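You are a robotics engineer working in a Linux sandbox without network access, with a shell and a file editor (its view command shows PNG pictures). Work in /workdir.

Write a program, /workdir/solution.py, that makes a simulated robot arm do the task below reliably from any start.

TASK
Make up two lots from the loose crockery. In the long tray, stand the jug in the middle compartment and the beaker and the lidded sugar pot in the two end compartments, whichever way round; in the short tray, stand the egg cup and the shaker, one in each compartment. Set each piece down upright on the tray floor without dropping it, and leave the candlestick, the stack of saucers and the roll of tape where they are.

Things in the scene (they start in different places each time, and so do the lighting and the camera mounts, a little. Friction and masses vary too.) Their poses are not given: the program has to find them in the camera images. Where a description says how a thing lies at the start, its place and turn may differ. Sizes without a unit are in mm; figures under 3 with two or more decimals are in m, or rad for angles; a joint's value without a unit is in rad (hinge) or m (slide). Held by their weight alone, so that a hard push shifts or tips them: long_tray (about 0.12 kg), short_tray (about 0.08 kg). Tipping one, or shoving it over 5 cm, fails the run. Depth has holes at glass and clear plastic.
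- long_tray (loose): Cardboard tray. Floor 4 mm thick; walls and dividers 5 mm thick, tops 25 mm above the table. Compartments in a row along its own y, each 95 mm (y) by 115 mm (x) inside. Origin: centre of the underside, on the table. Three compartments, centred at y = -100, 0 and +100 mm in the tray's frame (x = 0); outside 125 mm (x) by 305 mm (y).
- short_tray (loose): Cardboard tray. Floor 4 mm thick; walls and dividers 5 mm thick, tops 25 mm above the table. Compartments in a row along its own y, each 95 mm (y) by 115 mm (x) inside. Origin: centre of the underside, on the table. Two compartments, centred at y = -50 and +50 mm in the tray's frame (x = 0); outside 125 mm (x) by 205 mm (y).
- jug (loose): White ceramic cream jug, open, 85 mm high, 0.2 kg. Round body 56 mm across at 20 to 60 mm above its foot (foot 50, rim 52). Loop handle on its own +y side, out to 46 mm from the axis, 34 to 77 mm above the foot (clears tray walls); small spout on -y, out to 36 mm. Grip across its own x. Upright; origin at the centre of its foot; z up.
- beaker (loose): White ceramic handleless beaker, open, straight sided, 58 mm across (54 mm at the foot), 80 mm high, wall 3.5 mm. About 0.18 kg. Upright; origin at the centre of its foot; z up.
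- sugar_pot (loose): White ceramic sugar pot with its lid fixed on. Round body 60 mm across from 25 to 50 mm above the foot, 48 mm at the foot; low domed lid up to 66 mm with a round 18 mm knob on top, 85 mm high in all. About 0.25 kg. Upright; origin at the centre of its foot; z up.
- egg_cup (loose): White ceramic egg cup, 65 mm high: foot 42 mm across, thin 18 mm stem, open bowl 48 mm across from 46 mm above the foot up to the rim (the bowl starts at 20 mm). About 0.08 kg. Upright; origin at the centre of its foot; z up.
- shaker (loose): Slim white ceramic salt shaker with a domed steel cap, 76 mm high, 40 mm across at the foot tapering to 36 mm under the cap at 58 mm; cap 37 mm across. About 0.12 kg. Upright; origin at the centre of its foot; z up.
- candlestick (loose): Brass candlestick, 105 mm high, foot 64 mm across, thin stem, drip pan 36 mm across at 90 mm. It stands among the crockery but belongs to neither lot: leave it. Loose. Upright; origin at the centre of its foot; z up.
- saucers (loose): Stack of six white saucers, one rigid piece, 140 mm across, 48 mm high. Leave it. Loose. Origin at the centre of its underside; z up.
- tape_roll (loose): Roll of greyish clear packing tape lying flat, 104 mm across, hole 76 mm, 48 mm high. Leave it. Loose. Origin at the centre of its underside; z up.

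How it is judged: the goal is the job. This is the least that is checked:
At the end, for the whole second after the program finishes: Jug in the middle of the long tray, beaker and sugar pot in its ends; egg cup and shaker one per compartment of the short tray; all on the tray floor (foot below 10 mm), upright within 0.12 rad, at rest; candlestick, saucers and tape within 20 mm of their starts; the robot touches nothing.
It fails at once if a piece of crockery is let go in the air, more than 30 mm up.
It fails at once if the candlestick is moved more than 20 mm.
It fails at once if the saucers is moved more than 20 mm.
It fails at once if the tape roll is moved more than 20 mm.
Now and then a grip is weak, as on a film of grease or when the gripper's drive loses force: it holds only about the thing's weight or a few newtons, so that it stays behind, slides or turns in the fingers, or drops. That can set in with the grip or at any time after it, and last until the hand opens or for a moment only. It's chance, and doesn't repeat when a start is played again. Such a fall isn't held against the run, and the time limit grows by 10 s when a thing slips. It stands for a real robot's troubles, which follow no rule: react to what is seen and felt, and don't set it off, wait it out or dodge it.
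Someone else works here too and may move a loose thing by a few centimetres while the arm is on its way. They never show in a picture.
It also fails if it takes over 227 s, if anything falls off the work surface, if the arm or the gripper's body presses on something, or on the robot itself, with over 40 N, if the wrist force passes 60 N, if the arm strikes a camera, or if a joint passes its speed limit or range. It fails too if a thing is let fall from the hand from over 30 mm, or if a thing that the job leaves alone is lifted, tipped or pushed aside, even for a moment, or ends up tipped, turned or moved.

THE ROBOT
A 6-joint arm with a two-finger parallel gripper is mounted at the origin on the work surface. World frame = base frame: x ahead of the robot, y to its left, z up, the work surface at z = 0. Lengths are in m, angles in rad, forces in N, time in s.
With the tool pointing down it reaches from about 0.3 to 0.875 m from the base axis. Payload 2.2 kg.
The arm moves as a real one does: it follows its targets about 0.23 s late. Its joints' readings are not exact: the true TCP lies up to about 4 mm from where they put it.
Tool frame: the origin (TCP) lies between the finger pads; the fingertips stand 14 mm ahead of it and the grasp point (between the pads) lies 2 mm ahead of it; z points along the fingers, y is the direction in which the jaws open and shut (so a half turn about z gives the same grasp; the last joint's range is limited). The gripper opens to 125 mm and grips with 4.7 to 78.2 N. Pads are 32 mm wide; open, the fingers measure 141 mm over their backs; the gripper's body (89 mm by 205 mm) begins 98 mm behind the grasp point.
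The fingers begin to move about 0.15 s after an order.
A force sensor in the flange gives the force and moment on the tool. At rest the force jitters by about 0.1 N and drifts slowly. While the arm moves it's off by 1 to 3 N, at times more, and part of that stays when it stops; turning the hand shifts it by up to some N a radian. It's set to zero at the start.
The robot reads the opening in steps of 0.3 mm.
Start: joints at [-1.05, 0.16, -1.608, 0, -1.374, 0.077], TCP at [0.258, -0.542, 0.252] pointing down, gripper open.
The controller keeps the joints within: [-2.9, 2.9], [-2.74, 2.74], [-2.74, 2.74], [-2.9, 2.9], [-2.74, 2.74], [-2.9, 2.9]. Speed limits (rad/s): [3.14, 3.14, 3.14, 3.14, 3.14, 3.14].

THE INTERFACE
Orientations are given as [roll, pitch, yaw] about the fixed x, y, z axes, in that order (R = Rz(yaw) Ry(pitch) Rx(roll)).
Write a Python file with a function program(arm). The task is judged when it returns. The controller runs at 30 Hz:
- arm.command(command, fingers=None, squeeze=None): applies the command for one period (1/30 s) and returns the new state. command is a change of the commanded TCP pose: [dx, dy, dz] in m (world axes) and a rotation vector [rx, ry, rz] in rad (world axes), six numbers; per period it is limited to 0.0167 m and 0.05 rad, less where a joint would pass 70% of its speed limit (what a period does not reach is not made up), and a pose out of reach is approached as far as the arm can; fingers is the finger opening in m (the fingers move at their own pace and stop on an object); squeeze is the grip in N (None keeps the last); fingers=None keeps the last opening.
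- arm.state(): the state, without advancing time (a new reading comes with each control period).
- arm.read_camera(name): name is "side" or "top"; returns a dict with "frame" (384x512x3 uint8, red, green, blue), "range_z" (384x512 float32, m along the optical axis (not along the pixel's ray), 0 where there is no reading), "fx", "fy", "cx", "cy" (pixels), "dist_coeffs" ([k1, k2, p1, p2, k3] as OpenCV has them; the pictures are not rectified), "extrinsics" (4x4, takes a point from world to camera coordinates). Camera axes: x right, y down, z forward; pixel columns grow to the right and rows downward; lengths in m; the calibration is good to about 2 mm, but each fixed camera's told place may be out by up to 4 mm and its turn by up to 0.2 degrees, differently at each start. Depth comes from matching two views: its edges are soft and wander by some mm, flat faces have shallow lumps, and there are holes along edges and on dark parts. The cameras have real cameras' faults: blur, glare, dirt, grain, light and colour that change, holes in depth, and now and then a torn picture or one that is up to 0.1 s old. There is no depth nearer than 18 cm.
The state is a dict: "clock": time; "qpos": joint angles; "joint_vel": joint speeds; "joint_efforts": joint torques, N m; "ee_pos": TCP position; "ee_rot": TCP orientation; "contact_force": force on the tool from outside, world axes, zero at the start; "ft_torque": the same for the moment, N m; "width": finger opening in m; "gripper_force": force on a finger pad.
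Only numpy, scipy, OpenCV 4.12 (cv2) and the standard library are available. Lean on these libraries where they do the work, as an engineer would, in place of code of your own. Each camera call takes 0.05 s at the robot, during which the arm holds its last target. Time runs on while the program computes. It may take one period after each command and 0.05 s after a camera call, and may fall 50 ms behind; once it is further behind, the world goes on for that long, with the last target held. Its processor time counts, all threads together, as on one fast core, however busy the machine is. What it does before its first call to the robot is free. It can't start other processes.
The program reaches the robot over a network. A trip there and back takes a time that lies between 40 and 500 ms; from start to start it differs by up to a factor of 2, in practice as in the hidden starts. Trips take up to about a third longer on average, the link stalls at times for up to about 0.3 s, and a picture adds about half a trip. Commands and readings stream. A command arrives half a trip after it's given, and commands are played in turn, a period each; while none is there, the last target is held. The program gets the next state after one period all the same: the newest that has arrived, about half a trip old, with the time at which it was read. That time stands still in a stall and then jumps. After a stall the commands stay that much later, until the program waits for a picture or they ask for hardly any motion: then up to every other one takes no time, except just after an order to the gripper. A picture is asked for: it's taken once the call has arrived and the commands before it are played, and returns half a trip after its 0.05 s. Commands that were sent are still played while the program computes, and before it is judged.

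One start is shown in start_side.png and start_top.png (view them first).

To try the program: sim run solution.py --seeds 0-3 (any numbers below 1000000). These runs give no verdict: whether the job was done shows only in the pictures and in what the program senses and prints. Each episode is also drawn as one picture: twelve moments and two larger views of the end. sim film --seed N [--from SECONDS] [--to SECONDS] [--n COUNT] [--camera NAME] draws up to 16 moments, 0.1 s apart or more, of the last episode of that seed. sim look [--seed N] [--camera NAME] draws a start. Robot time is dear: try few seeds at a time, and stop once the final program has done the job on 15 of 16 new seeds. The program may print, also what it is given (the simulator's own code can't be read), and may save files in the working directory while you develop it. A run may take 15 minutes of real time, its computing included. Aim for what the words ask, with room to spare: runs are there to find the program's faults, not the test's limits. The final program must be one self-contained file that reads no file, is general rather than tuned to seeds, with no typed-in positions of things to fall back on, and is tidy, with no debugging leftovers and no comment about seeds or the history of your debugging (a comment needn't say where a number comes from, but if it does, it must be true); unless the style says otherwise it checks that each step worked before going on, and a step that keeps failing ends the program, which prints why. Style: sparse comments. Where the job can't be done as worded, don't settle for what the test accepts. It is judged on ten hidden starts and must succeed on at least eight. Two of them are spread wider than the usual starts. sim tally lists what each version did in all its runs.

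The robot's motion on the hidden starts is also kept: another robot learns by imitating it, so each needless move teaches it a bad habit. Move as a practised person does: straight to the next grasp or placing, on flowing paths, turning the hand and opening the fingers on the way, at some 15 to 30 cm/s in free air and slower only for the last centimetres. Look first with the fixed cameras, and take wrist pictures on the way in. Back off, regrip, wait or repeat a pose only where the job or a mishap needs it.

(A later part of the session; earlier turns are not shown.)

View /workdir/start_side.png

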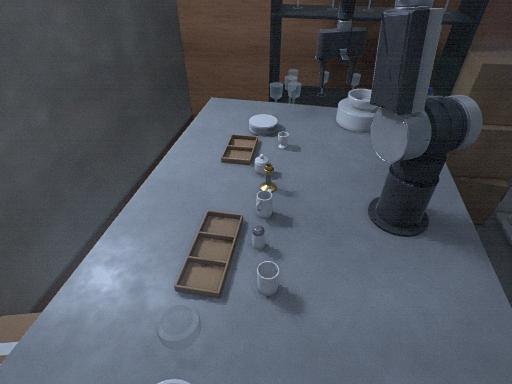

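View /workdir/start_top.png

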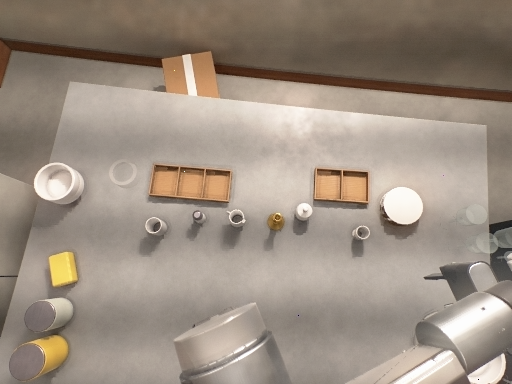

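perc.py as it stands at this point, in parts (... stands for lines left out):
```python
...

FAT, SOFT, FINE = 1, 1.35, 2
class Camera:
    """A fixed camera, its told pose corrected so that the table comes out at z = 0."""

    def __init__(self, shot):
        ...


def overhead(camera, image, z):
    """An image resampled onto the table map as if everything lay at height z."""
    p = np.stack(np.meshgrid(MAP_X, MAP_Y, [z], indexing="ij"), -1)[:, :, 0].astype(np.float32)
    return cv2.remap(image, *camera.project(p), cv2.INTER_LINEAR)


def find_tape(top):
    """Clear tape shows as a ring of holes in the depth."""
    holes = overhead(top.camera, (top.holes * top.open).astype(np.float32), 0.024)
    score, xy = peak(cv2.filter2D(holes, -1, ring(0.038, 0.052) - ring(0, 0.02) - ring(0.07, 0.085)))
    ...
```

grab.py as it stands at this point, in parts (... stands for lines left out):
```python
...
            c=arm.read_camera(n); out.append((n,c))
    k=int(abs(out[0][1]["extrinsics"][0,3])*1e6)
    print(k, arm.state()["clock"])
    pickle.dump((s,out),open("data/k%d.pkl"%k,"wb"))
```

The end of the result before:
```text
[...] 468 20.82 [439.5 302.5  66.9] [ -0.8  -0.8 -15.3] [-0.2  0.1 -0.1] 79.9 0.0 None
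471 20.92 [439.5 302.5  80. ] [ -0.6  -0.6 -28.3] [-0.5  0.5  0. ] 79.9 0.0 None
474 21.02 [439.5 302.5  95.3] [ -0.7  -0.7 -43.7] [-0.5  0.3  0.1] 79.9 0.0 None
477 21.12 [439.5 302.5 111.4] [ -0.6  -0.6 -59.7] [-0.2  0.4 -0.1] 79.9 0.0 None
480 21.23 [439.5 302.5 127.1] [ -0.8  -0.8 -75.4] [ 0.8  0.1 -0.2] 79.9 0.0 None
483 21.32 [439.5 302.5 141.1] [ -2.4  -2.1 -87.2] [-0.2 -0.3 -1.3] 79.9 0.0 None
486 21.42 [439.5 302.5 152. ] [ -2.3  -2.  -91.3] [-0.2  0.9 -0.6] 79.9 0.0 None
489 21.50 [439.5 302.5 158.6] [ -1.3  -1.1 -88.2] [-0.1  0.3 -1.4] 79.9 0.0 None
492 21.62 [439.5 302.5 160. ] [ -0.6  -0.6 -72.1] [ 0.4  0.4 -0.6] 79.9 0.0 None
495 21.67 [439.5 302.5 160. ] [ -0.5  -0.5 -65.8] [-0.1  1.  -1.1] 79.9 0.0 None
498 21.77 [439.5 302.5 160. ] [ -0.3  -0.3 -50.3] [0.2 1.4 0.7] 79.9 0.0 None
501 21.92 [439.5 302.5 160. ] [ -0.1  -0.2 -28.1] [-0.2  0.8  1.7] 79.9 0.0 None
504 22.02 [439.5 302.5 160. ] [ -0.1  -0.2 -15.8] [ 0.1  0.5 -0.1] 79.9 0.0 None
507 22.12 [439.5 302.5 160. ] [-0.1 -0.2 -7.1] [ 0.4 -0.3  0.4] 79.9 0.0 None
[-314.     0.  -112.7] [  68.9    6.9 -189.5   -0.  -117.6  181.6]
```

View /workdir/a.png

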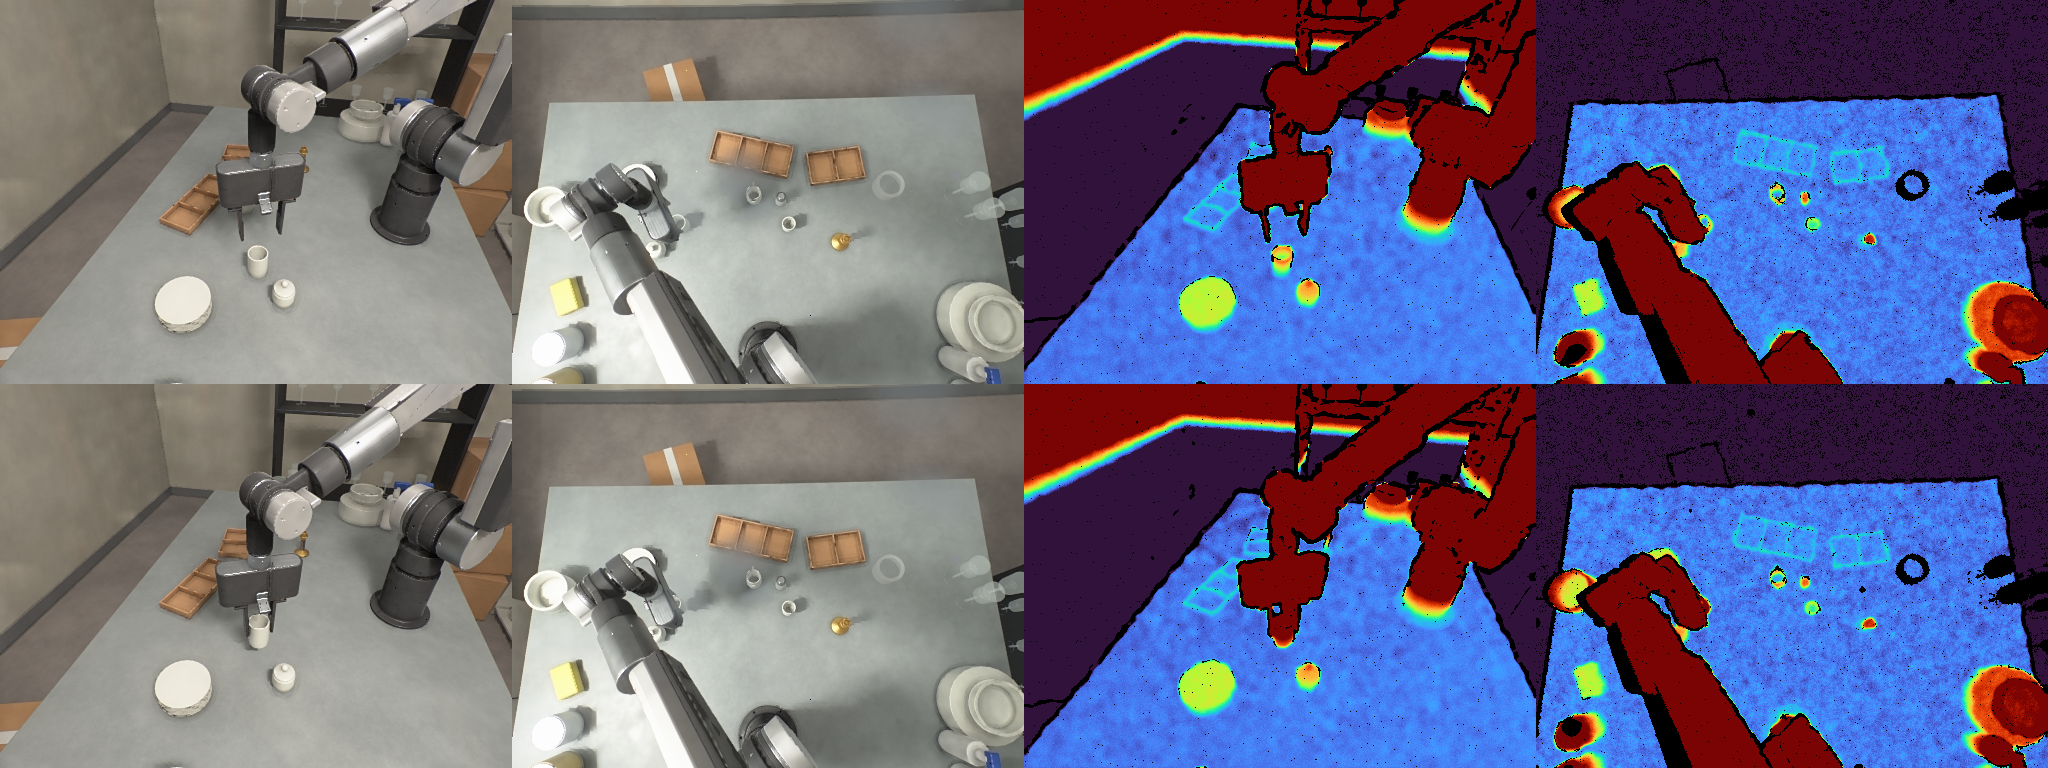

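```bash
cd /workdir; export OMP_NUM_THREADS=1 OPENBLAS_NUM_THREADS=1; cat > solution.py <<'E'
"""Sort the crockery into the two trays. Things are found by fitting their shapes to depth pictures."""
from itertools import permutations

import cv2
import numpy as np
from scipy.optimize import linear_sum_assignment
from scipy.spatial.transform import Rotation

cv2.setNumThreads(1)


class Mishap(Exception):
    """A step did not work, but may if tried again."""


class Stuck(Exception):
    """The job cannot go on."""


# ---------------------------------------------------------------- shapes

# Outlines as (radius, height) in mm.
OUTLINES = {
    "jug": [(0, 0), (25, 0), (28, 20), (28, 60), (26, 85), (23, 85), (24.5, 60), (22, 6), (0, 6)],
    "beaker": [(0, 0), (27, 0), (29, 8), (29, 80), (25.5, 80), (25.5, 6), (0, 6)],
    "sugar_pot": [(0, 0), (24, 0), (30, 25), (30, 50), (27, 58), (16, 64), (6, 66), (9, 76),
                  (6, 83), (0, 85)],
    "egg_cup": [(0, 0), (21, 0), (21, 4), (9, 10), (9, 20), (19, 30), (24, 46), (24, 65), (21, 65),
                (20, 46), (14, 31), (0, 26)],
    "shaker": [(0, 0), (20, 0), (18, 58), (18.5, 66), (12, 73), (0, 76)],
    "candlestick": [(32, 0), (32, 4), (8, 16), (7, 85), (18, 88), (18, 91), (12, 92), (12, 105),
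                    (0, 105)],
    "saucers": [(62, 0), (70, 8), (70, 48), (0, 48)],
    "tape_roll": [(52, 0), (52, 48), (38, 48), (38, 0)],
}
RADIUS = {n: max(r for r, _ in o) / 1000 for n, o in OUTLINES.items()}
HEIGHT = {n: max(z for _, z in o) / 1000 for n, o in OUTLINES.items()}
SLOTS = {"long_tray": (-0.1, 0.0, 0.1), "short_tray": (-0.05, 0.05)}
TRAY_FLOOR, TRAY_WALL = 0.004, 0.025
HOMES = {
    "jug": [("long_tray", 1)],
    "beaker": [("long_tray", 0), ("long_tray", 2)],
    "sugar_pot": [("long_tray", 0), ("long_tray", 2)],
    "egg_cup": [("short_tray", 0), ("short_tray", 1)],
    "shaker": [("short_tray", 0), ("short_tray", 1)],
}
PIECES = tuple(HOMES)

# Each piece is held above its centre of mass, with the fingertips clear of the tray walls.
GRIP_Z = {"jug": 0.052, "beaker": 0.056, "sugar_pot": 0.048, "egg_cup": 0.056, "shaker": 0.052}
GRIP_WIDTH = {"jug": 0.056, "beaker": 0.058, "sugar_pot": 0.060, "egg_cup": 0.048, "shaker": 0.0375}
SQUEEZE = 13.0
TIP, PAD_HALF, FINGER = 0.014, 0.016, 0.010


def polyline(corners, step):
    corners = np.array(corners, float)
    return np.vstack([np.linspace(a, b, int(np.linalg.norm(b - a) / step) + 2)
                      for a, b in zip(corners, corners[1:])])


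def block(low, high, step):
    axes = [np.linspace(a, b, int((b - a) / step) + 2) if b > a else [a] for a, b in zip(low, high)]
    return np.stack(np.meshgrid(*axes), -1).reshape(-1, 3)


def surface(name, step=1.7):
    """Points on a thing's surface, in m in its own frame."""
    if name in SLOTS:
        half = 50 * len(SLOTS[name]) + 2.5
        parts = [block((-62.5, -half, 4), (62.5, half, 4), step)]
        parts += [block((x - 2.5, -half, 4), (x + 2.5, half, 25), 1.3 * step) for x in (-60, 60)]
        parts += [block((-62.5, y - 2.5, 4), (62.5, y + 2.5, 25), 1.3 * step)
                  for y in np.arange(2.5 - half, half, 100)]
    else:
        parts = []
        for r, z in polyline(OUTLINES[name], step):
            a = np.linspace(0, 2 * np.pi, int(2 * np.pi * r / step) + 1, endpoint=False)
            parts.append(np.c_[r * np.cos(a), r * np.sin(a), np.full(len(a), z)])
    if name == "jug":
        handle = polyline([(0, 27, 74), (0, 43, 72), (0, 43, 50), (0, 28, 37)], step)
        parts.append((handle[:, None] + block((-2, -3, -3), (2, 3, 3), 3)).reshape(-1, 3))
        spout = polyline([(0, -25, 76), (0, -33, 82)], step)
        parts.append((spout[:, None] + block((-5, -3, -3), (5, 3, 3), 2)).reshape(-1, 3))
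    return (np.vstack(parts) / 1000).astype(np.float32)


SURFACES = {n: surface(n) for n in (*OUTLINES, *SLOTS)}
FINGER_POINTS = block((-PAD_HALF, 0, -0.1), (PAD_HALF, FINGER, TIP), 0.003)


def turn(yaw):
    c, s = np.cos(yaw), np.sin(yaw)
    return np.array([[c, -s], [s, c]])


def wrap(angle, period=2 * np.pi):
    return (angle + period / 2) % period - period / 2


class Thing:
    def __init__(self, name, xy, yaw=0.0, z=0.0):
        self.name, self.xy, self.yaw, self.z = name, np.array(xy, float), float(yaw), z
        self.drawings = {}

    def at(self, xy=None, yaw=None, z=None):
        return Thing(self.name, self.xy if xy is None else xy, self.yaw if yaw is None else yaw,
                     self.z if z is None else z)

    def drawing(self, camera):
        if camera not in self.drawings:
            rot = Rotation.from_euler("z", self.yaw).as_matrix().astype(np.float32)
            points = SURFACES[self.name] @ rot.T + np.float32([*self.xy, self.z])
            self.drawings[camera] = camera.draw(points)
        return self.drawings[camera]

    def columns(self):
        """Upright cylinders (x, y, radius, top) that enclose the thing."""
        if self.name in SLOTS:
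            return [(*self.slot(i), 0.082, TRAY_WALL) for i in range(len(SLOTS[self.name]))]
        top = self.z + HEIGHT[self.name]
        if self.name == "candlestick":
            return [(*self.xy, 0.019, top), (*self.xy, RADIUS[self.name], 0.016)]
        columns = [(*self.xy, RADIUS[self.name], top)]
        if self.name == "jug":  # handle and spout are easily confused, so allow for a handle either side
            columns += [(*(self.xy + turn(self.yaw) @ [0, y]), 0.011, top) for y in (-0.035, 0.035)]
        return columns

    def slot(self, i):
        return self.xy + turn(self.yaw) @ [0, SLOTS[self.name][i]]


def without(things, *names):
    return [t for n, t in things.items() if n not in names]


def columns(things):
    return np.array([c for t in things for c in t.columns()])


# ---------------------------------------------------------------- depth pictures

class Camera:
    """A fixed camera, its told pose corrected so that the table comes out at z = 0."""

    def __init__(self, shot):
        self.f = float(shot["fx"]), float(shot["fy"])
        self.c = float(shot["cx"]), float(shot["cy"])
        self.dist = [float(k) for k in shot["dist_coeffs"]]
        self.shape = shot["range_z"].shape
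        matrix = np.array([[self.f[0], 0, self.c[0]], [0, self.f[1], self.c[1]], [0, 0, 1]])
        x, y = cv2.initInverseRectificationMap(matrix, np.array(self.dist), None, np.eye(3),
                                               self.shape[::-1], cv2.CV_32FC1)
        rays = np.dstack([x, y, np.ones_like(x)])
        pose = np.linalg.inv(shot["extrinsics"])
        rot, pos = pose[:3, :3], pose[:3, 3]
        p = (rays[::3, ::3] * shot["range_z"][::3, ::3, None]).reshape(-1, 3) @ rot.T + pos
        p = p[(abs(p[:, 0] - 0.55) < 0.35) & (abs(p[:, 1]) < 0.65) & (abs(p[:, 2]) < 0.02)]
        basis, keep = np.c_[p[:, :2] - pos[:2], np.ones(len(p))], slice(None)
        for _ in range(3):
            plane = np.linalg.lstsq(basis[keep], p[keep, 2], rcond=None)[0]
            keep = abs(basis @ plane - p[:, 2]) < 0.007
        self.rot = (Rotation.from_rotvec([-plane[1], plane[0], 0]).as_matrix() @ rot).astype(np.float32)
        self.pos = np.float32(pos - [0, 0, plane[2]])
        self.rays = rays @ self.rot.T

    def project(self, points):
        p = (points - self.pos) @ self.rot
        x, y = p[..., 0] / p[..., 2], p[..., 1] / p[..., 2]
        k1, k2, p1, p2, k3 = self.dist
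        r2 = x * x + y * y
        scale = 1 + r2 * (k1 + r2 * (k2 + r2 * k3)) + 2 * (p1 * y + p2 * x)
        return (self.f[0] * (x * scale + p2 * r2) + self.c[0],
                self.f[1] * (y * scale + p1 * r2) + self.c[1])

    def lift(self, rows, cols, z):
        """The points at height z on these pixels' rays."""
        rays = self.rays[rows, cols]
        return self.pos + rays * ((z - self.pos[2]) / rays[:, 2])[:, None]

    def draw(self, points):
        """Rows, columns and heights of the pixels a surface covers, blurred as the depth is."""
        u, v = self.project(points)
        left, top = int(u.min()) - 5, int(v.min()) - 5
        w, h = 2 * (int(u.max()) + 7 - left), 2 * (int(v.max()) + 7 - top)
        fine = np.zeros((h, w), np.float32)
        cells = (2 * (v - top) + 0.5).astype(int) * w + (2 * (u - left) + 0.5).astype(int)
        np.maximum.at(fine.ravel(), cells, points[:, 2])
        fine = cv2.morphologyEx(fine, cv2.MORPH_CLOSE, np.ones((3, 3), np.uint8))
        fine = (fine + cv2.erode(fine, cv2.getStructuringElement(cv2.MORPH_CROSS, (3, 3)))) / 2
        patch = cv2.GaussianBlur(fine, (0, 0), 2.7)[::2, ::2]
        rows, cols = np.nonzero(patch > 0.002)
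        z, rows, cols = patch[rows, cols], rows + top, cols + left
        inside = (rows >= 0) & (rows < self.shape[0]) & (cols >= 0) & (cols < self.shape[1])
        return rows[inside], cols[inside], z[inside]


class View:
    """Heights seen by one camera, weighted zero at holes and where the arm is in the way."""

    def __init__(self, camera, shots, fingers=None, ceiling=0.135):
        self.camera = camera
        depth = np.array([s["range_z"] for s in shots])
        valid = (depth > 0).astype(np.float32)
        count = valid.sum(0)
        total = ((camera.pos[2] + depth * camera.rays[..., 2]) * valid).sum(0)
        near = cv2.blur(count, (3, 3))
        self.z = np.where(count > 0, total / np.maximum(count, 1),
                          cv2.blur(total, (3, 3)) / np.maximum(near, 0.01))
        self.holes = 1 - count / len(shots)
        hidden = cv2.dilate((self.z > ceiling).astype(np.uint8), np.ones((5, 5), np.uint8))
        if fingers is not None:
            hidden[camera.draw(fingers)[:2]] = 1
        self.open = 1 - hidden
        self.weight = np.where(count > 0, 1, near / len(shots) * 0.5) * self.open

    def behind(self, things):
        """The camera and three layers: heights seen, heights the given things explain, weights."""
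        known = np.zeros_like(self.z)
        for thing in things:
            if thing.name != "tape_roll":
                rows, cols, z = thing.drawing(self.camera)
                known[rows, cols] = np.maximum(known[rows, cols], z)
        return self.camera, cv2.merge([self.z, known, self.weight])


# ---------------------------------------------------------------- fitting

def misfit(error):
    return np.sqrt(error * error + 0.007 ** 2) - 0.007


def gains(thing, layers, moves, budget=1500):
    """For each move (dx, dy, dyaw): how much the thing helps explain the pictures, and at most could."""
    moves = np.float32(moves)
    c, s = np.cos(moves[:, 2:]), np.sin(moves[:, 2:])
    origin = np.float32(thing.xy)
    got, possible, whole = np.zeros(len(moves)), np.zeros(len(moves)), 1e-6
    for camera, image in layers:
        drawing = thing.drawing(camera)
        if len(drawing[0]) == 0:
            continue
        stride = len(drawing[0]) // budget + 1
        rows, cols, z = (a[::stride] for a in drawing)
        x, y = (camera.lift(rows, cols, z)[:, :2] - origin).T
        p = np.stack([c * x - s * y + origin[0] + moves[:, :1], s * x + c * y + origin[1] + moves[:, 1:2],
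                      np.broadcast_to(z, (len(moves), len(z)))], -1)
        seen, known, weight = cv2.split(cv2.remap(image, *camera.project(p), cv2.INTER_LINEAR))
        both = np.maximum(z, known)
        got += stride * (weight * (misfit(seen - known) - misfit(seen - both))).sum(1)
        possible += stride * (weight * misfit(both - known)).sum(1)
        whole += stride * misfit(z).sum()
    return got, possible, whole


def grid(step, n, yaw_step=0.0, m=0):
    along = step * np.arange(-n, n + 1)
    moves = np.stack(np.meshgrid(along, along, yaw_step * np.arange(-m, m + 1)), -1).reshape(-1, 3)
    return moves[np.argsort(np.linalg.norm(moves, axis=1), kind="stable")]


class Fit:
    """The best pose near a guess: its gain, that as a share of a perfect match, and the share in view."""

    def __init__(self, guess, layers, reach=0.0):
        spin = int(guess.name in SLOTS)
        stages = [(grid(0.008, round(reach / 0.008), 0.08, 4 * spin * (reach > 0.03)), 300),
                  (grid(0.003, 2, 0.025, 2 * spin), 500), (grid(0.001, 2, 0.008, spin), 1000)]
        move = np.zeros(3)
        for moves, budget in stages:
            got, possible, whole = gains(guess, layers, moves + move, budget)
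            i = np.argmax(got)
            move = move + moves[i]
        self.thing = guess.at(guess.xy + move[:2], guess.yaw + move[2])
        self.gain, self.match, self.visible = got[i], got[i] / max(possible[i], 1e-6), possible[i] / whole


def fit_turning(guess, layers, reach=0.0):
    fit = Fit(guess, layers, reach)
    if guess.name == "jug":
        for offsets in (np.arange(0, 360, 20), (-10, -5, 0, 5, 10)):
            tries = [fit.thing.at(yaw=fit.thing.yaw + a) for a in np.radians(offsets)]
            fit = Fit(max(tries, key=lambda t: gains(t, layers, grid(0.002, 1))[0].max()), layers)
    return fit


# ---------------------------------------------------------------- searching the table

CELL = 0.004
MAP_X, MAP_Y = np.arange(0.15, 0.98, CELL), np.arange(-0.72, 0.72, CELL)
WORK_AREA = (MAP_X[:, None] > 0.23) & (abs(MAP_Y) < 0.58) & (np.hypot(MAP_X[:, None], MAP_Y) < 0.9)


def overhead(camera, image, z):
    """An image resampled onto the table map as if everything lay at height z."""
    p = np.stack(np.meshgrid(MAP_X, MAP_Y, [z], indexing="ij"), -1)[:, :, 0]
    return cv2.remap(np.float32(image), *camera.project(np.float32(p)), cv2.INTER_LINEAR)


def peak(score):
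    i, j = np.unravel_index(np.argmax(score), score.shape)
    return score[i, j], np.array([MAP_X[i], MAP_Y[j]])


def ring(inner, outer, size=0.1):
    a = CELL * np.arange(-round(size / CELL), round(size / CELL) + 1)
    r = np.hypot(a[:, None], a)
    mask = np.float32((r >= inner) & (r < outer))
    return mask / mask.sum()


def find_tape(view):
    """Clear tape shows as a ring of holes in the depth."""
    holes = overhead(view.camera, view.holes * view.open, HEIGHT["tape_roll"] / 2)
    score, xy = peak(cv2.filter2D(holes, -1, ring(0.038, 0.052) - ring(0, 0.02) - ring(0.07, 0.085)))
    return Thing("tape_roll", xy), score


def find_saucers(view):
    level = (abs(view.z - HEIGHT["saucers"]) < 0.012) * view.weight - (view.z < 0.02) * view.weight
    level = overhead(view.camera, level, HEIGHT["saucers"])
    return Thing("saucers", peak(cv2.filter2D(level, -1, ring(0, 0.068) - ring(0.078, 0.095)))[1])


def find_tray(name, view, others):
    z, known, weight = cv2.split(view.behind(others)[1])
    tall = cv2.dilate(np.uint8(z > 0.034), np.ones((7, 7), np.uint8))
    low = overhead(view.camera, np.clip(z, -0.005, 0.022) * weight * (1 - tall) * (known < 0.003), 0.02)
    walls = SURFACES[name][SURFACES[name][:, 2] > TRAY_WALL - 0.001, :2]
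    found = []
    for yaw in np.radians(np.arange(-90, 90, 5)):
        kernel = np.zeros((101, 101), np.float32)
        kernel[tuple(np.round(walls @ turn(yaw).T / CELL).astype(int).T + 50)] = 1
        kernel = cv2.GaussianBlur(kernel, (0, 0), 1) - cv2.GaussianBlur(kernel, (0, 0), 4)
        found.append((*peak(cv2.filter2D(low, -1, kernel / np.linalg.norm(kernel))), yaw))
    return Thing(name, *max(found, key=lambda f: f[0])[1:])


def find_spot(layers, above):
    """How much unexplained surface above a height there is where there is most, and the place."""
    votes = np.zeros(WORK_AREA.shape, np.float32)
    for camera, image in layers:
        z, known, weight = cv2.split(image)
        mask = (z > above) & (z > known + 0.02) & (weight == 1)
        p = camera.lift(*np.nonzero(mask), z[mask])
        votes += np.histogram2d(p[:, 0], p[:, 1], votes.shape, weights=((p - camera.pos) ** 2).sum(1),
                                range=[(a[0] - CELL / 2, a[-1] + CELL / 2) for a in (MAP_X, MAP_Y)])[0]
    votes = cv2.filter2D(np.minimum(votes, 4) * WORK_AREA, -1, ring(0, 0.028, 0.03))
    return peak(cv2.GaussianBlur(votes, (0, 0), 1.5))


def survey(top, side):
    """Find everything. Returns the things, the worst match, and how surely jug and beaker differ."""
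    views = top, side
    things = {"saucers": Fit(find_saucers(top), [top.behind([])], 0.016).thing}
    for name in SLOTS:
        others = list(things.values())
        things[name] = Fit(find_tray(name, top, others), [top.behind(others)], 0.008).thing

    names, found, fits = (*PIECES, "candlestick"), [], []
    while len(found) < len(names) + 2:
        layers = [v.behind([*things.values(), *found]) for v in views]
        amount, xy = find_spot(layers, 0.04)
        if amount < 0.3:
            break
        fits.append([Fit(Thing(n, xy), layers[:1], 0.024) for n in names])
        found.append(max(fits[-1], key=lambda f: f.gain).thing)
    if len(found) < len(names):
        return things, 0.0, 0.0
    for r, c in zip(*linear_sum_assignment([[f.gain for f in row] for row in fits], maximize=True)):
        things[names[c]] = fits[r][c].thing

    # Each camera's told place is a little out, so they meet in the middle.
    gap = np.median([Fit(things[n], [side.behind(without(things, n))], 0.016).thing.xy - things[n].xy
                     for n in (*names, "saucers")], axis=0)
    top.camera.pos[:2] += gap / 2
    side.camera.pos[:2] -= gap / 2
    things = {n: t.at(t.xy + gap / 2) for n, t in things.items()}

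    fits = []
    for name in names:
        layers = [v.behind(without(things, name)) for v in views]
        fits.append([fit_turning(Thing(n, things[name].xy), layers) for n in names])
    table = np.array([[f.gain for f in row] for row in fits]).T
    spots = linear_sum_assignment(table, maximize=True)[1]
    final = [fits[spot][i] for i, spot in enumerate(spots)]
    things.update({f.thing.name: f.thing for f in final})
    for name in (*SLOTS, "saucers"):
        final.append(Fit(things[name], [v.behind(without(things, name)) for v in views]))
        things[name] = final[-1].thing
    things["tape_roll"], tape_match = find_tape(top)
    pair = table[:2, spots[:2]]
    return things, min(tape_match, *(f.match for f in final)), np.trace(pair) - np.trace(pair[::-1])


class Scene:
    """Where everything is, kept up to date from the fixed cameras."""

    def __init__(self, hand):
        self.hand = hand
        shots = {"top": [], "side": []}
        for cameras in (("top", "side", "top"), ("top", "side", "top"), ("top", "top", "top")):
            for name in cameras:
                shots[name].append(hand.arm.read_camera(name))
            self.cameras = {n: Camera(s[0]) for n, s in shots.items()}
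            self.things, match, margin = survey(*(View(self.cameras[n], s) for n, s in shots.items()))
            log("survey", match, margin, {n: t.xy.round(3).tolist() for n, t in self.things.items()})
            if match > 0.45 and margin > 1.5:
                return
        if match < 0.3:
            raise Stuck("the things on the table could not all be found")

    def view(self, name, ceiling=0.135):
        shot = self.hand.arm.read_camera(name)
        return View(self.cameras[name], [shot], self.hand.finger_points(), ceiling)

    def follow(self, name, views, extra=(), skip=()):
        """Check one thing against the views and follow it if it has moved; says what became of it."""
        thing = self.things[name]
        layers = [v.behind([*without(self.things, name, *skip), *extra]) for v in views]
        got, possible, whole = gains(thing, layers, grid(0.003, 1), 800)
        match, visible = got.max() / max(possible[0], 1e-6), possible[0] / whole
        log("  follow", name, match, visible)
        if visible < 0.25:
            return "hidden"
        if match > (0.55 if name in SLOTS else 0.7):
            return "there"
        fit = Fit(thing, layers, 0.064)
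        shift = np.linalg.norm(fit.thing.xy - thing.xy)
        log("  REFIT", name, fit.match, fit.visible, fit.gain, got.max(), (fit.thing.xy - thing.xy) * 1000, fit.thing.yaw - thing.yaw)
        if fit.match > max(0.5, match + 0.2) and fit.visible > 0.2 and (shift > 0.008 or name in SLOTS):
            self.things[name] = fit_turning(fit.thing, layers).thing
            return "moved"
        return "there" if match > 0.35 else "lost"

    def update(self, focus, held=None):
        """Look from the side, and from above too if that leaves doubt about the thing in focus."""
        views = [self.view("side", 0.135 if held is None else 0.25)]
        extra, skip = ([], []) if held is None else ([held()], [held().name])
        result = self.follow(focus, views, extra, skip)
        if result in ("hidden", "lost"):
            views.append(self.view("top"))
            result = self.follow(focus, views, extra, skip)
        others = {n: self.follow(n, views, extra, skip) for n in self.things
                  if n not in (focus, "tape_roll", *skip)}
        return views, {focus: result, **others}

    def home_of(self, name):
        """The compartment that a piece stands in, if it is one meant for it."""
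        piece = self.things[name]
        for tray, i in HOMES[name]:
            offset = turn(-self.things[tray].yaw) @ (piece.xy - self.things[tray].slot(i))
            if abs(offset[0]) < 0.04 and abs(offset[1]) < 0.03:
                return tray, i
        return None


# ---------------------------------------------------------------- moving

PERIOD = 1 / 30
SPEED, TURN_RATE, WRIST_RATE, WRIST_RANGE, INNER_REACH = 0.27, 1.2, 1.8, 2.6, 0.33


def attitude(yaw):
    return Rotation.from_euler("xz", np.c_[np.full(np.size(yaw), np.pi), yaw])


def timed(path, braking):
    """Resample a path of (x, y, z, yaw) to one pose a period, from rest to rest."""
    change = np.diff(path, axis=0)
    length = np.hypot(np.linalg.norm(change[:, :3], axis=1), 0.02 * change[:, 3])
    keep = length > 1e-7
    if keep.sum() < 2:
        return path[-1:]
    path, change, length = path[np.r_[True, keep]], change[keep], length[keep]
    wrist = np.diff(np.arctan2(path[:, 1], path[:, 0])) - change[:, 3]
    limit = length / np.maximum.reduce([length / SPEED, abs(change[:, 3]) / TURN_RATE,
                                        abs(wrist) / WRIST_RATE])
    bend = np.linalg.norm(np.diff(change[:, :3] / length[:, None], axis=0), axis=1)
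    bend /= (length[1:] + length[:-1]) / 2
    speed = np.minimum.reduce([limit[1:], limit[:-1], np.sqrt(1.0 / np.maximum(bend, 1e-6))])
    speed = np.r_[0, speed, 0]
    for i in range(len(length)):
        speed[i + 1] = min(speed[i + 1], np.sqrt(speed[i] ** 2 + 2 * 0.6 * length[i]))
    for i in reversed(range(len(length))):
        speed[i] = min(speed[i], np.sqrt(speed[i + 1] ** 2 + 2 * braking * length[i]))
    times = np.r_[0, np.cumsum(2 * length / (speed[1:] + speed[:-1]))]
    ticks = np.linspace(0, times[-1], int(times[-1] / PERIOD) + 2)[1:]
    return np.stack([np.interp(ticks, times, column) for column in path.T], 1)


def safe_height(xy, obstacles, parts, margin):
    """The lowest TCP height over each place; parts are (radius, depth below the TCP) of what moves."""
    gap = np.linalg.norm(np.reshape(xy, (-1, 1, 2)) - obstacles[:, :2], axis=2) - obstacles[:, 2]
    return np.max([np.where(gap < radius + margin, obstacles[:, 3], 0).max(1) + depth + 0.022
                   for radius, depth in parts], axis=0)


def arch(start, goal, leave, floor):
    """Straight up to the height leave, then the lowest curve to the goal that stays above floor(xy)."""
    t = np.linspace(0, 1, 120)[:, None]
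    lifted = np.array([*start[:2], max(start[2], leave, floor(start[:2])[0]), start[3]])
    curve = lifted + (goal - lifted) * t * t * (3 - 2 * t)
    radius = np.linalg.norm(curve[:, :2], axis=1)
    inner = min(INNER_REACH, radius[0], radius[-1])
    outward = np.max((inner - radius[1:-1]) / np.sin(np.pi * t[1:-1, 0]) ** 2, initial=0)
    curve[:, :2] *= 1 + outward * np.sin(np.pi * t) ** 2 / radius[:, None]
    hump = 3 * t[:, 0] * (1 - t[:, 0])
    lack = (floor(curve[:, :2]) - curve[:, 2])[1:-1]
    rise = max(np.max(lack / hump[1:-1]), min(0.04, 0.2 * np.linalg.norm(goal[:2] - start[:2])))
    if rise > 0.11:  # something tall stands close to one end: rise straight before or after the curve
        end = goal + [0, 0, 0.01, 0]
        if np.argmax(lack / hump[1:-1]) < len(lack) / 2:
            return arch(start, goal, lifted[2] + 0.01, floor)
        return np.vstack([arch(start, end, leave, floor), np.linspace(end, goal, 6)])
    curve[:, 2] += rise * hump
    return np.vstack([np.linspace(start, lifted, 25), curve])


class Hand:
    """The arm and gripper, with the commanded pose kept as (x, y, z, yaw), pointing down."""

    def __init__(self, arm):
        self.arm, self.state = arm, arm.state()
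        self.pose = np.array([*self.state["ee_pos"], self.state["ee_rot"][2]])
        self.opening = self.state["width"]
        self.held_width = None

    def step(self, pose=None):
        pose = self.pose if pose is None else pose
        change = pose - self.pose
        self.state = self.arm.command([*change[:3], 0, 0, change[3]], fingers=self.opening, squeeze=SQUEEZE)
        self.pose = np.array(pose)

    def wait(self, seconds, until=None):
        for _ in range(round(seconds / PERIOD)):
            self.step()
            if until and until():
                return True
        return False

    def force(self):
        return np.array(self.state["contact_force"])

    def follow(self, path, braking=0.6, opening=None, above=0.0, stop=None):
        """Run along a path, changing the opening once above a height; False if stop() cut it short."""
        rest = self.force()
        for pose in timed(path, braking):
            if opening is not None and pose[2] >= above:
                self.opening = opening
            self.step(pose)
            if stop and stop():
                return False
            if np.linalg.norm(self.force() - rest) > 15:
                self.yield_to_contact()
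                raise Mishap("the hand met something on its way")
        return True

    def straight(self, goal, **options):
        return self.follow(np.linspace(self.pose, goal, 40), **options)

    def rise_to(self, z, **options):
        return self.straight([*self.pose[:2], z, self.pose[3]], **options)

    def yield_to_contact(self):
        """Bring the target back to where the arm was stopped."""
        goal = np.array([*self.state["ee_pos"], self.pose[3]])
        for pose in np.linspace(self.pose, goal, int(np.linalg.norm(goal - self.pose) / 0.012) + 2)[1:]:
            self.step(pose)

    def finger_points(self):
        self.state = self.arm.state()
        one = FINGER_POINTS + [0, self.state["width"] / 2, 0]
        rot = Rotation.from_euler("xyz", self.state["ee_rot"]).as_matrix()
        return np.float32(np.vstack([one, one * [1, -1, 1]]) @ rot.T + self.state["ee_pos"])

    def grip(self, width):
        """Close on something of about this width. Returns the width found, or None without a firm hold."""
        self.opening = width - 0.012
        widths = []

        def still():
            widths.append(self.state["width"])
            return self.state["gripper_force"] > 0.7 * SQUEEZE and np.ptp(widths[-3:]) < 0.0007

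        if self.wait(1.8, still):
            self.held_width = widths[-1]
        return self.held_width

    def release(self, opening):
        start, self.opening, self.held_width = self.state["width"], opening, None
        if not self.wait(2.5, lambda: self.state["width"] > min(start + 0.005, opening - 0.002)):
            raise Stuck("the gripper does not open")

    def lost_hold(self):
        return self.state["width"] < self.opening + 0.002


# ---------------------------------------------------------------- choosing

YAWS = np.radians(np.arange(0, 180, 7.5))


def finger_room(xy, yaws, width, obstacles, tip_z):
    """For each yaw, how far the fingers can open beyond a width, each side, before they touch something."""
    near = obstacles[obstacles[:, 3] > tip_z - 0.006]
    dx, dy = (near[:, :2] - xy).T
    c, s = np.cos(yaws)[:, None], np.sin(yaws)[:, None]
    along, across = abs(c * dx + s * dy), abs(c * dy - s * dx)
    aside = np.maximum(along - PAD_HALF, 0)
    reach = near[:, 2] + 0.006
    room = across - np.sqrt(np.maximum(reach ** 2 - aside ** 2, 0)) - width / 2 - FINGER
    return np.minimum(np.where(aside < reach, room, 1).min(1, initial=1), 0.04)


def yaw_options(xy, yaws):
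    """Each yaw and its half turns, as far as the last joint allows."""
    yaws = (yaws + np.pi * np.arange(-2, 3)[:, None]).ravel()
    return yaws[abs(np.arctan2(xy[1], xy[0]) - yaws) < WRIST_RANGE]


def best_yaw(piece, xy, yaws, now, obstacles, extra_cost=0.0):
    """The yaw with room for the fingers that takes least turning, and that room."""
    room = finger_room(xy, yaws, GRIP_WIDTH[piece.name], obstacles, piece.z + GRIP_Z[piece.name] - TIP)
    wrist = abs(np.arctan2(xy[1], xy[0]) - yaws)
    cost = (150 * np.maximum(0.026 - room, 0) + 300 * np.maximum(0.012 - room, 0) + 0.5 * abs(yaws - now)
            + 0.6 * np.maximum(wrist - 1.6, 0) + extra_cost)
    i = np.argmin(cost)
    return yaws[i], room[i]


def choose_grasp(piece, others, now):
    yaws, skew = yaw_options(piece.xy, wrap(now, np.pi) + YAWS), 0.0
    if piece.name == "jug":
        yaws = yaw_options(piece.xy, wrap(piece.yaw, np.pi) + np.pi / 2 + np.radians(np.arange(-30, 31, 5)))
        skew = 1.5 * abs(wrap(yaws - piece.yaw - np.pi / 2, np.pi))
    return best_yaw(piece, piece.xy, yaws, now, columns(others), skew)


def choose_job(scene, todo, start):
    """The first piece and compartment of the shortest round that gives the fingers room."""
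    things = scene.things
    taken = [scene.home_of(n) for n in PIECES if n not in todo]
    free = sorted({h for n in todo for h in HOMES[n]} - set(taken))
    spots = {(tray, i): things[tray].slot(i) for tray, i in free}
    cramp = {}

    def cramped(name, gone):
        gone = frozenset(n for n in gone if np.linalg.norm(things[n].xy - things[name].xy) < 0.15)
        if (name, gone) not in cramp:
            room = choose_grasp(things[name], without(things, name, *gone), 0.0)[1]
            cramp[name, gone] = 40 * max(0.02 - room, 0)
        return cramp[name, gone]

    def blocked(name, home, waiting):
        return any(np.linalg.norm(things[n].xy - spots[home]) < 0.065 for n in waiting if n != name)

    def distance(a, b):
        return float(np.hypot(a[0] - b[0], a[1] - b[1]))

    layouts = [dict(zip(todo, homes)) for homes in permutations(free, len(todo))
               if all(h in HOMES[n] for n, h in zip(todo, homes))]
    rounds = []
    for order in permutations(todo):
        tight = sum(cramped(n, order[:i]) for i, n in enumerate(order))
        for layout in layouts:
            stops = [start, *(xy for n in order for xy in (things[n].xy, spots[layout[n]]))]
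            cost = tight + sum(map(distance, stops, stops[1:])) + 10 * blocked(order[0], layout[order[0]], todo)
            rounds.append((cost, order[0], layout[order[0]]))
    return min(rounds)[1:]


# ---------------------------------------------------------------- the job

class Worker:
    def __init__(self, arm):
        self.hand = Hand(arm)
        self.scene = Scene(self.hand)
        self.things = self.scene.things

    def reach_over(self, name):
        """Bring the open hand over a piece."""
        hand, piece = self.hand, self.things[name]
        yaw, room = choose_grasp(piece, without(self.things, name), hand.pose[3])
        opening = GRIP_WIDTH[name] + 2 * np.clip(0.6 * room + 0.002, 0.008, 0.022)
        obstacles = columns(self.things.values())
        parts = [(max(opening, hand.opening) / 2 + FINGER + 0.003, TIP)]

        def floor(xy):
            return safe_height(xy, obstacles, parts, 0.04)

        goal = np.array([*piece.xy, floor(piece.xy)[0], yaw])
        log("reach", name, yaw, room, opening, goal)
        hand.follow(arch(hand.pose, goal, 0.0, floor), opening=opening,
                    above=min(floor(hand.pose[:2])[0], goal[2]) - 0.002)
        return room

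    def pick(self, name):
        hand = self.hand
        for _ in range(4):
            room = self.reach_over(name)
            found = self.scene.update(name)[1]
            if found[name] == "lost":
                raise Mishap(f"the {name} is not where it was")
            near = [n for n, what in found.items() if what == "moved"
                    and np.linalg.norm(self.things[n].xy - hand.pose[:2]) < 0.18]
            if not near:
                break
        else:
            raise Mishap(f"the things round the {name} keep moving")
        if room < 0.003:
            raise Stuck(f"there is no room for the fingers round the {name}")
        opening = hand.opening
        hand.rise_to(self.things[name].z + GRIP_Z[name], braking=0.25)
        hand.wait(0.15)
        width = hand.grip(GRIP_WIDTH[name])
        log("grip", name, hand.state["width"] * 1000, hand.state["gripper_force"], hand.force())
        if width is None or abs(width - GRIP_WIDTH[name]) > 0.004:
            hand.release(opening)
            raise Mishap(f"no firm hold on the {name}")

    def carry(self, name, home, twist):
        """Bring the held piece over its compartment. Returns the room there for the fingers."""
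        hand, piece = self.hand, self.things[name]
        xy = self.things[home[0]].slot(home[1])
        obstacles = columns(without(self.things, name))
        yaw, room = best_yaw(piece.at(z=TRAY_FLOOR), xy, yaw_options(xy, wrap(hand.pose[3], np.pi) + YAWS),
                             hand.pose[3], obstacles)
        parts = [(0.046 if name == "jug" else RADIUS[name], GRIP_Z[name]),
                 (GRIP_WIDTH[name] / 2 + FINGER + 0.003, TIP)]

        def floor(xy):
            return safe_height(xy, obstacles, parts, 0.02)

        # The fingers rise past the piece's top before they move aside, in case it stays behind.
        leave = piece.z + HEIGHT[name] + TIP + 0.004
        goal = np.array([*xy, floor(xy)[0] + 0.005, yaw])
        log("carry", name, home, yaw, room, goal)
        if not hand.follow(arch(hand.pose, goal, leave, floor), stop=hand.lost_hold):
            raise Mishap(f"the {name} slipped out of the hand")
        return room

    def set_down(self, z):
        """Lower the held piece until it bears on something; z is the TCP height where it should."""
        hand = self.hand
        hanging = hand.force()[2]

        def bears():
            return hand.force()[2] - hanging > 4.0

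        def arrived():
            return bears() or hand.state["ee_pos"][2] < hand.pose[2] + 0.0012

        if hand.rise_to(z - 0.0012, braking=0.2, stop=lambda: hand.force()[2] - hanging > 8.0):
            hand.wait(1.5, arrived)
            while not bears() and hand.pose[2] > z - 0.012:
                hand.step(hand.pose - [0, 0, 0.004 * PERIOD, 0])
        log("set", (hand.pose[2] - z) * 1000, (hand.state["ee_pos"][2] - z) * 1000, hand.force()[2] - hanging)
        return bears()

    def place(self, name, home):
        hand = self.hand
        twist = self.things[name].yaw - hand.pose[3]

        def held(z=0.0):
            tcp = hand.state["ee_pos"]
            return Thing(name, tcp[:2], hand.state["ee_rot"][2] + twist, tcp[2] - GRIP_Z[name] + z)

        for _ in range(4):
            room = self.carry(name, home, twist)
            views, found = self.scene.update(home[0], held)
            layers = [v.behind(without(self.things, name)) for v in views]
            sags = np.arange(-0.008, 0.025, 0.004)
            g = [gains(held(-sag), layers, grid(0.003, 1), 500) for sag in sags]
            log("sag", sags[np.argmax([a[0].max() for a in g])] * 1000, np.array([a[0].max() / a[1][0] for a in g]), g[2][1][0] / g[2][2])
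            if found[home[0]] != "moved":
                break
        if hand.lost_hold():
            raise Mishap(f"the {name} slipped out of the hand")
        if not self.set_down(TRAY_FLOOR + GRIP_Z[name]):
            raise Mishap(f"the {name} did not meet the tray")
        self.things[name] = held().at(z=TRAY_FLOOR)
        hand.release(hand.held_width + 2 * np.clip(0.6 * room, 0.005, 0.013))

    def run(self):
        while todo := [n for n in PIECES if self.scene.home_of(n) is None]:
            name, home = choose_job(self.scene, todo, self.hand.pose[:2])
            try:
                self.pick(name)
                self.place(name, home)
            except Mishap as mishap:
                log("MISHAP", mishap)
                self.hand.wait(1.0)
                self.scene.view("side")
                raise Stuck(mishap)
        self.hand.rise_to(0.18)
        self.scene.update("jug")
        self.scene.view("top")


def program(arm):
    try:
        Worker(arm).run()
    except Stuck as reason:
        print("Stopped:", reason)
E
cat > rec.py <<'E'

import pickle as _pk, os as _os
_LOG=[]; _ARM=None
def log(*a):
    f=lambda x: '%.2f'%x if isinstance(x,(float,np.floating)) else (np.array2string(x,precision=3,suppress_small=True,max_line_width=200) if isinstance(x,np.ndarray) else x)
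    _LOG.append((_ARM.last['clock'],a if a[0]=='  follow' else ' '.join(str(f(x)) for x in a)))
class _Rec:
    def __init__(s,arm): s.arm=arm; s.steps=[]; s.pics=[]; s.last=arm.state()
    def state(s): s.last=s.arm.state(); return s.last
    def command(s,c,fingers=None,squeeze=None):
        s.last=s.arm.command(c,fingers=fingers,squeeze=squeeze); s.steps.append((c,fingers,s.last)); return s.last
    def read_camera(s,n):
        c=s.arm.read_camera(n); s.pics.append((n,c,s.arm.state())); return c
_program=program
def program(arm):
    global _ARM
    _ARM=r=_Rec(arm)
    try: _program(r)
    finally:
        k=int(abs(r.pics[0][1]["extrinsics"][0,3])*1e7)
        print("KEY",k)
        _pk.dump((r.steps,r.pics,_LOG),open("data/k%d.pkl"%k,"wb"))
E
cat > go.sh <<'E'
#!/bin/bash
cd /workdir; cat solution.py rec.py > dev.py; sim run dev.py --seeds $1 > log; cat log | grep -v -e KEY -e 'printed:'
python3 - <<'P'
import re,os
for m in re.finditer(r'seed (\d+): (?:(?!\nseed ).)*?KEY (\d+)',open('log').read(),re.S): os.rename('data/k%s.pkl'%m[2],'data/r%s.pkl'%m[1])
P
E
cat > show.py <<'E'
import pickle,sys,numpy as np
for s in sys.argv[2:]:
    st,pics,L=pickle.load(open(f'data/r{s}.pkl','rb'));print('== seed',s)
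    for t,a in L:
        if isinstance(a,tuple):
            if sys.argv[1]=='f': print('[%s %.2f %.2f]'%(a[1][:5],a[2],a[3]),end='')
        elif sys.argv[1]!='q' or a.split()[0] not in('reach','carry','sag','set','grip','survey'): print('%.1f'%t,a)
E
chmod +x go.sh; ./go.sh 0-1; python3 show.py f 0 1
```

```text
seed 0: ran (55.13 s, 0.91 s of it while the program computed)
  peaks (forces smoothed over 0.04 s; joint_speed as a share of its limit): {'wrist_N': 7.73, 'joint_speed': 0.27}
seed 1: ran (55.58 s, 0.9 s of it while the program computed)
  peaks (forces smoothed over 0.04 s; joint_speed as a share of its limit): {'wrist_N': 7.48, 'joint_speed': 0.31}
seed 0 drawn, picture: /workdir/pics/film_15_0.png
seed 1 drawn, picture: /workdir/pics/film_15_1.png
2 run
== seed 0
0.0 survey 0.83 3.62 {'saucers': [0.599, 0.468], 'long_tray': [0.712, 0.046], 'short_tray': [0.659, -0.272], 'sugar_pot': [0.353, 0.386], 'beaker': [0.44, 0.303], 'jug': [0.54, 0.038], 'shaker': [0.528, -0.058], 'candlestick': [0.369, -0.269], 'egg_cup': [0.432, -0.082], 'tape_roll': [0.574, -0.464]}
0.0 reach egg_cup -1.13 0.04 0.09 [ 0.432 -0.082  0.112 -1.127]
[egg_c 1.01 0.87][sauce 0.91 0.99][long_ 0.87 0.98][short 0.87 0.95][sugar 1.03 0.97][beake 0.95 0.97][jug 1.00 0.82][shake 1.01 0.80][candl 1.11 0.24]7.5 grip egg_cup 46.30 12.80 [0.035 0.128 0.892]
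7.5 carry egg_cup ('short_tray', 1) -1.13 0.04 [ 0.653 -0.223  0.108 -1.127]
[short 0.90 0.68][sauce 0.92 0.99][long_ 0.89 0.99][sugar 1.02 0.97][beake 0.96 0.92][jug 0.98 0.82][shake 0.94 0.81][candl 0.80 0.84]9.9 sag 0.00 [1.    1.065 1.076 1.06  1.021 0.957 0.895 0.838 0.782] 0.41
11.3 set -1.20 0.76 4.41
12.0 reach jug 0.26 0.04 0.10 [0.54  0.038 0.121 0.262]
[jug 1.04 0.46][sauce 0.94 0.99][long_ 0.96 0.99][short 0.90 0.35][sugar 1.04 0.97][beake 0.95 0.92][shake 0.96 0.53][candl 1.01 0.85][egg_c 1.11 0.25]16.6 grip jug 54.88 13.00 [-7.266 -3.74   0.949]
16.6 carry jug ('long_tray', 1) 0.26 0.04 [0.712 0.046 0.104 0.262]
[long_ 0.92 0.83][sauce 0.93 0.99][short 0.89 0.78][sugar 1.05 0.99][beake 0.98 0.94][shake 0.91 0.92][candl 0.91 0.69][egg_c 0.97 0.64]18.7 sag 0.00 [0.435 0.491 0.464 0.388 0.255 0.196 0.142 0.072 0.065] 0.11
20.2 set -1.20 0.82 8.20
20.8 reach beaker 0.26 0.04 0.10 [0.44  0.303 0.121 0.262]
[beake 0.99 0.28][sauce 0.93 0.99][long_ 0.93 0.82][short 0.77 0.45][sugar 1.02 0.98][jug 0.95 0.75][shake 0.00 0.00][candl 0.83 0.69][egg_c 1.08 0.67]25.9 grip beaker 58.65 13.00 [-6.906 -3.927  1.365]
25.9 carry beaker ('long_tray', 2) 0.26 0.03 [0.735 0.143 0.108 0.262]
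[long_ 0.97 0.66][sauce 0.95 0.99][short 0.93 0.79][sugar 1.05 0.99][jug 0.98 0.65][shake 0.83 0.81][candl 0.97 0.66][egg_c 1.04 0.63]28.8 sag 8.00 [1.386 1.345 1.259 1.19  1.115 0.92  0.871 0.777 0.731] 0.13
30.4 set -1.20 1.02 5.38
31.1 reach sugar_pot 0.26 0.04 0.10 [0.353 0.386 0.121 0.262]
[sugar 1.04 0.29][sauce 0.94 0.99][long_ 0.89 0.65][short 0.81 0.78][beake 0.99 0.75][jug 0.92 0.70][shake 0.82 0.83][candl 26.12 0.00][egg_c 0.98 0.65]36.4 grip sugar_pot 59.68 13.00 [-7.443 -3.844  1.756]
36.4 carry sugar_pot ('long_tray', 0) 0.26 0.03 [ 0.688 -0.052  0.1    0.262]
[long_ 0.92 0.59][sauce 0.92 0.99][short 0.86 0.71][beake 0.96 0.76][jug 0.90 0.69][shake 0.90 0.92][candl 0.97 0.75][egg_c 1.02 0.66]40.1 sag -4.00 [ 1.359  1.165  0.876  0.567  0.308  0.101 -0.041 -0.175 -0.257] 0.06
41.6 set -1.20 0.95 5.05
42.3 reach shaker 0.26 0.04 0.08 [ 0.528 -0.058  0.112  0.262]
[shake 0.82 0.50][sauce 0.94 1.00][long_ 0.89 0.57][short 0.77 0.60][sugar 1.01 0.71][beake 0.97 0.75][jug 0.99 0.71][candl 1.03 0.75][egg_c 1.03 0.67]46.5 grip shaker 36.36 13.00 [-7.328 -3.847  0.687]
46.5 carry shaker ('short_tray', 0) 0.26 0.04 [ 0.664 -0.322  0.104  0.262]
[short 0.97 0.70][sauce 0.94 0.99][long_ 0.88 0.57][sugar 0.97 0.75][beake 0.97 0.75][jug 0.97 0.73][candl 0.90 0.73][egg_c 1.01 0.68]49.1 sag 0.00 [ 0.802  0.685  0.586  0.481  0.334  0.197  0.085  0.017 -0.035] 0.07
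50.6 set -1.20 0.80 5.72
[jug 0.97 0.72][sauce 0.93 0.99][long_ 0.92 0.58][short 0.86 0.70][sugar 0.93 0.71][beake 1.00 0.74][shake 1.00 0.54][candl 0.97 0.65][egg_c 1.11 0.59]== seed 1
0.0 survey 0.87 4.31 {'saucers': [0.633, 0.487], 'long_tray': [0.63, -0.253], 'short_tray': [0.703, 0.116], 'sugar_pot': [0.453, -0.408], 'jug': [0.502, 0.165], 'beaker': [0.421, 0.395], 'candlestick': [0.391, 0.188], 'shaker': [0.486, -0.031], 'egg_cup': [0.495, -0.204], 'tape_roll': [0.578, -0.508]}
0.0 reach sugar_pot -1.13 0.04 0.10 [ 0.453 -0.408  0.121 -1.127]
[sugar 0.91 0.93][sauce 0.96 0.99][long_ 1.07 0.97][short 0.87 0.99][jug 0.88 0.90][beake 0.91 0.93][candl 1.06 0.90][shake 0.77 0.87][egg_c 1.03 0.88]7.0 grip sugar_pot 59.34 13.00 [-0.276  0.4    1.529]
7.0 carry sugar_pot ('long_tray', 0) -1.13 0.04 [ 0.652 -0.351  0.1   -1.127]
[long_ 0.99 0.91][sauce 0.97 0.99][short 0.88 0.98][jug 0.89 0.87][beake 0.94 0.94][candl 1.08 0.90][shake 0.90 0.83][egg_c 1.03 0.86]9.4 sag -4.00 [0.97  0.971 0.946 0.901 0.852 0.791 0.739 0.674 0.613] 0.59
11.0 set -1.20 0.87 5.15
11.7 reach egg_cup -1.13 0.04 0.09 [ 0.495 -0.204  0.101 -1.127]
[egg_c 1.00 0.90][sauce 0.96 0.99][long_ 0.89 0.79][short 0.87 0.99][sugar 0.97 0.75][jug 0.94 0.93][beake 0.94 0.94][candl 1.09 0.90][shake 0.85 0.95]16.0 grip egg_cup 45.96 12.84 [-0.111 -0.002  1.43 ]
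16.0 carry egg_cup ('short_tray', 1) -1.13 0.04 [ 0.705  0.165  0.108 -1.127]
[short 0.90 0.72][sauce 0.97 0.99][long_ 1.02 0.84][sugar 0.99 0.72][jug 0.88 0.86][beake 0.95 0.95][candl 1.06 0.87][shake 0.89 0.83]19.2 sag -8.00 [0.772 0.734 0.67  0.6   0.524 0.454 0.384 0.307 0.238] 0.55
20.7 set -1.20 0.68 4.19
21.4 reach beaker -0.87 0.04 0.10 [ 0.421  0.395  0.116 -0.866]
[beake 0.91 0.96][sauce 0.96 0.99][long_ 1.20 0.38][short 1.01 0.69][sugar 0.92 0.09][jug 0.00 0.00][candl 0.71 0.00][shake 0.00 0.00][egg_c 1.00 0.73]26.2 grip beaker 56.59 13.00 [0.707 0.785 2.355]
26.2 carry beaker ('long_tray', 2) -0.87 0.04 [ 0.608 -0.156  0.108 -0.866]
[long_ 1.11 0.47][sauce 0.97 0.98][short 0.85 0.83][sugar 1.07 0.13][jug 0.90 0.90][candl 1.08 0.89][shake 0.96 0.89][egg_c 1.01 0.70]30.1 sag -8.00 [1.081 1.088 1.    0.993 0.889 0.834 0.809 0.754 0.706] 0.39
31.6 set -1.20 0.72 7.78
32.3 reach shaker -0.87 0.04 0.08 [ 0.486 -0.031  0.112 -0.866]
[shake 0.83 0.84][sauce 0.96 1.00][long_ 1.03 0.34][short 0.89 0.84][sugar 6058.55 -0.00][jug 0.93 0.82][beake 1.01 0.68][candl 1.04 0.86][egg_c 0.95 0.72]36.6 grip shaker 36.70 13.02 [0.138 0.907 2.062]
36.6 carry shaker ('short_tray', 0) -0.87 0.04 [ 0.701  0.066  0.104 -0.866]
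[short 0.98 0.75][sauce 0.96 0.99][long_ 1.11 0.58][sugar 0.97 0.75][jug 0.93 0.90][beake 1.04 0.76][candl 1.07 0.91][egg_c 0.99 0.73]39.0 sag -8.00 [0.989 0.937 0.87  0.804 0.724 0.657 0.598 0.548 0.5  ] 0.38
40.6 set -1.20 0.85 4.56
41.2 reach jug 0.52 0.04 0.10 [0.502 0.165 0.141 0.524]
[jug 0.93 0.64][sauce 0.96 0.99][long_ 1.09 0.16][short 0.84 0.74][sugar 0.00 0.00][beake 0.79 0.00][candl 1.09 0.93][shake 1.00 0.72][egg_c 0.95 0.75]46.0 grip jug 53.16 13.01 [0.351 6.009 1.602]
46.0 carry jug ('long_tray', 1) 0.65 0.03 [ 0.63  -0.253  0.104  0.654]
[long_ 1.00 0.54][sauce 0.97 0.99][short 0.90 0.75][sugar 745.49 -0.00][beake 1.03 0.73][candl 1.03 0.87][shake 0.97 0.74][egg_c 0.99 0.74]49.5 sag 12.00 [0.94  0.928 0.849 0.802 0.75  0.727 0.721 0.71  0.716] 0.07
51.0 set -1.20 0.87 4.64
[jug 1.04 0.39][sauce 0.97 0.99][long_ 0.99 0.52][short 1.04 0.75][sugar 1.12 0.31][beake 1.02 0.57][candl 1.04 0.86][shake 1.03 0.77][egg_c 0.98 0.73]
```

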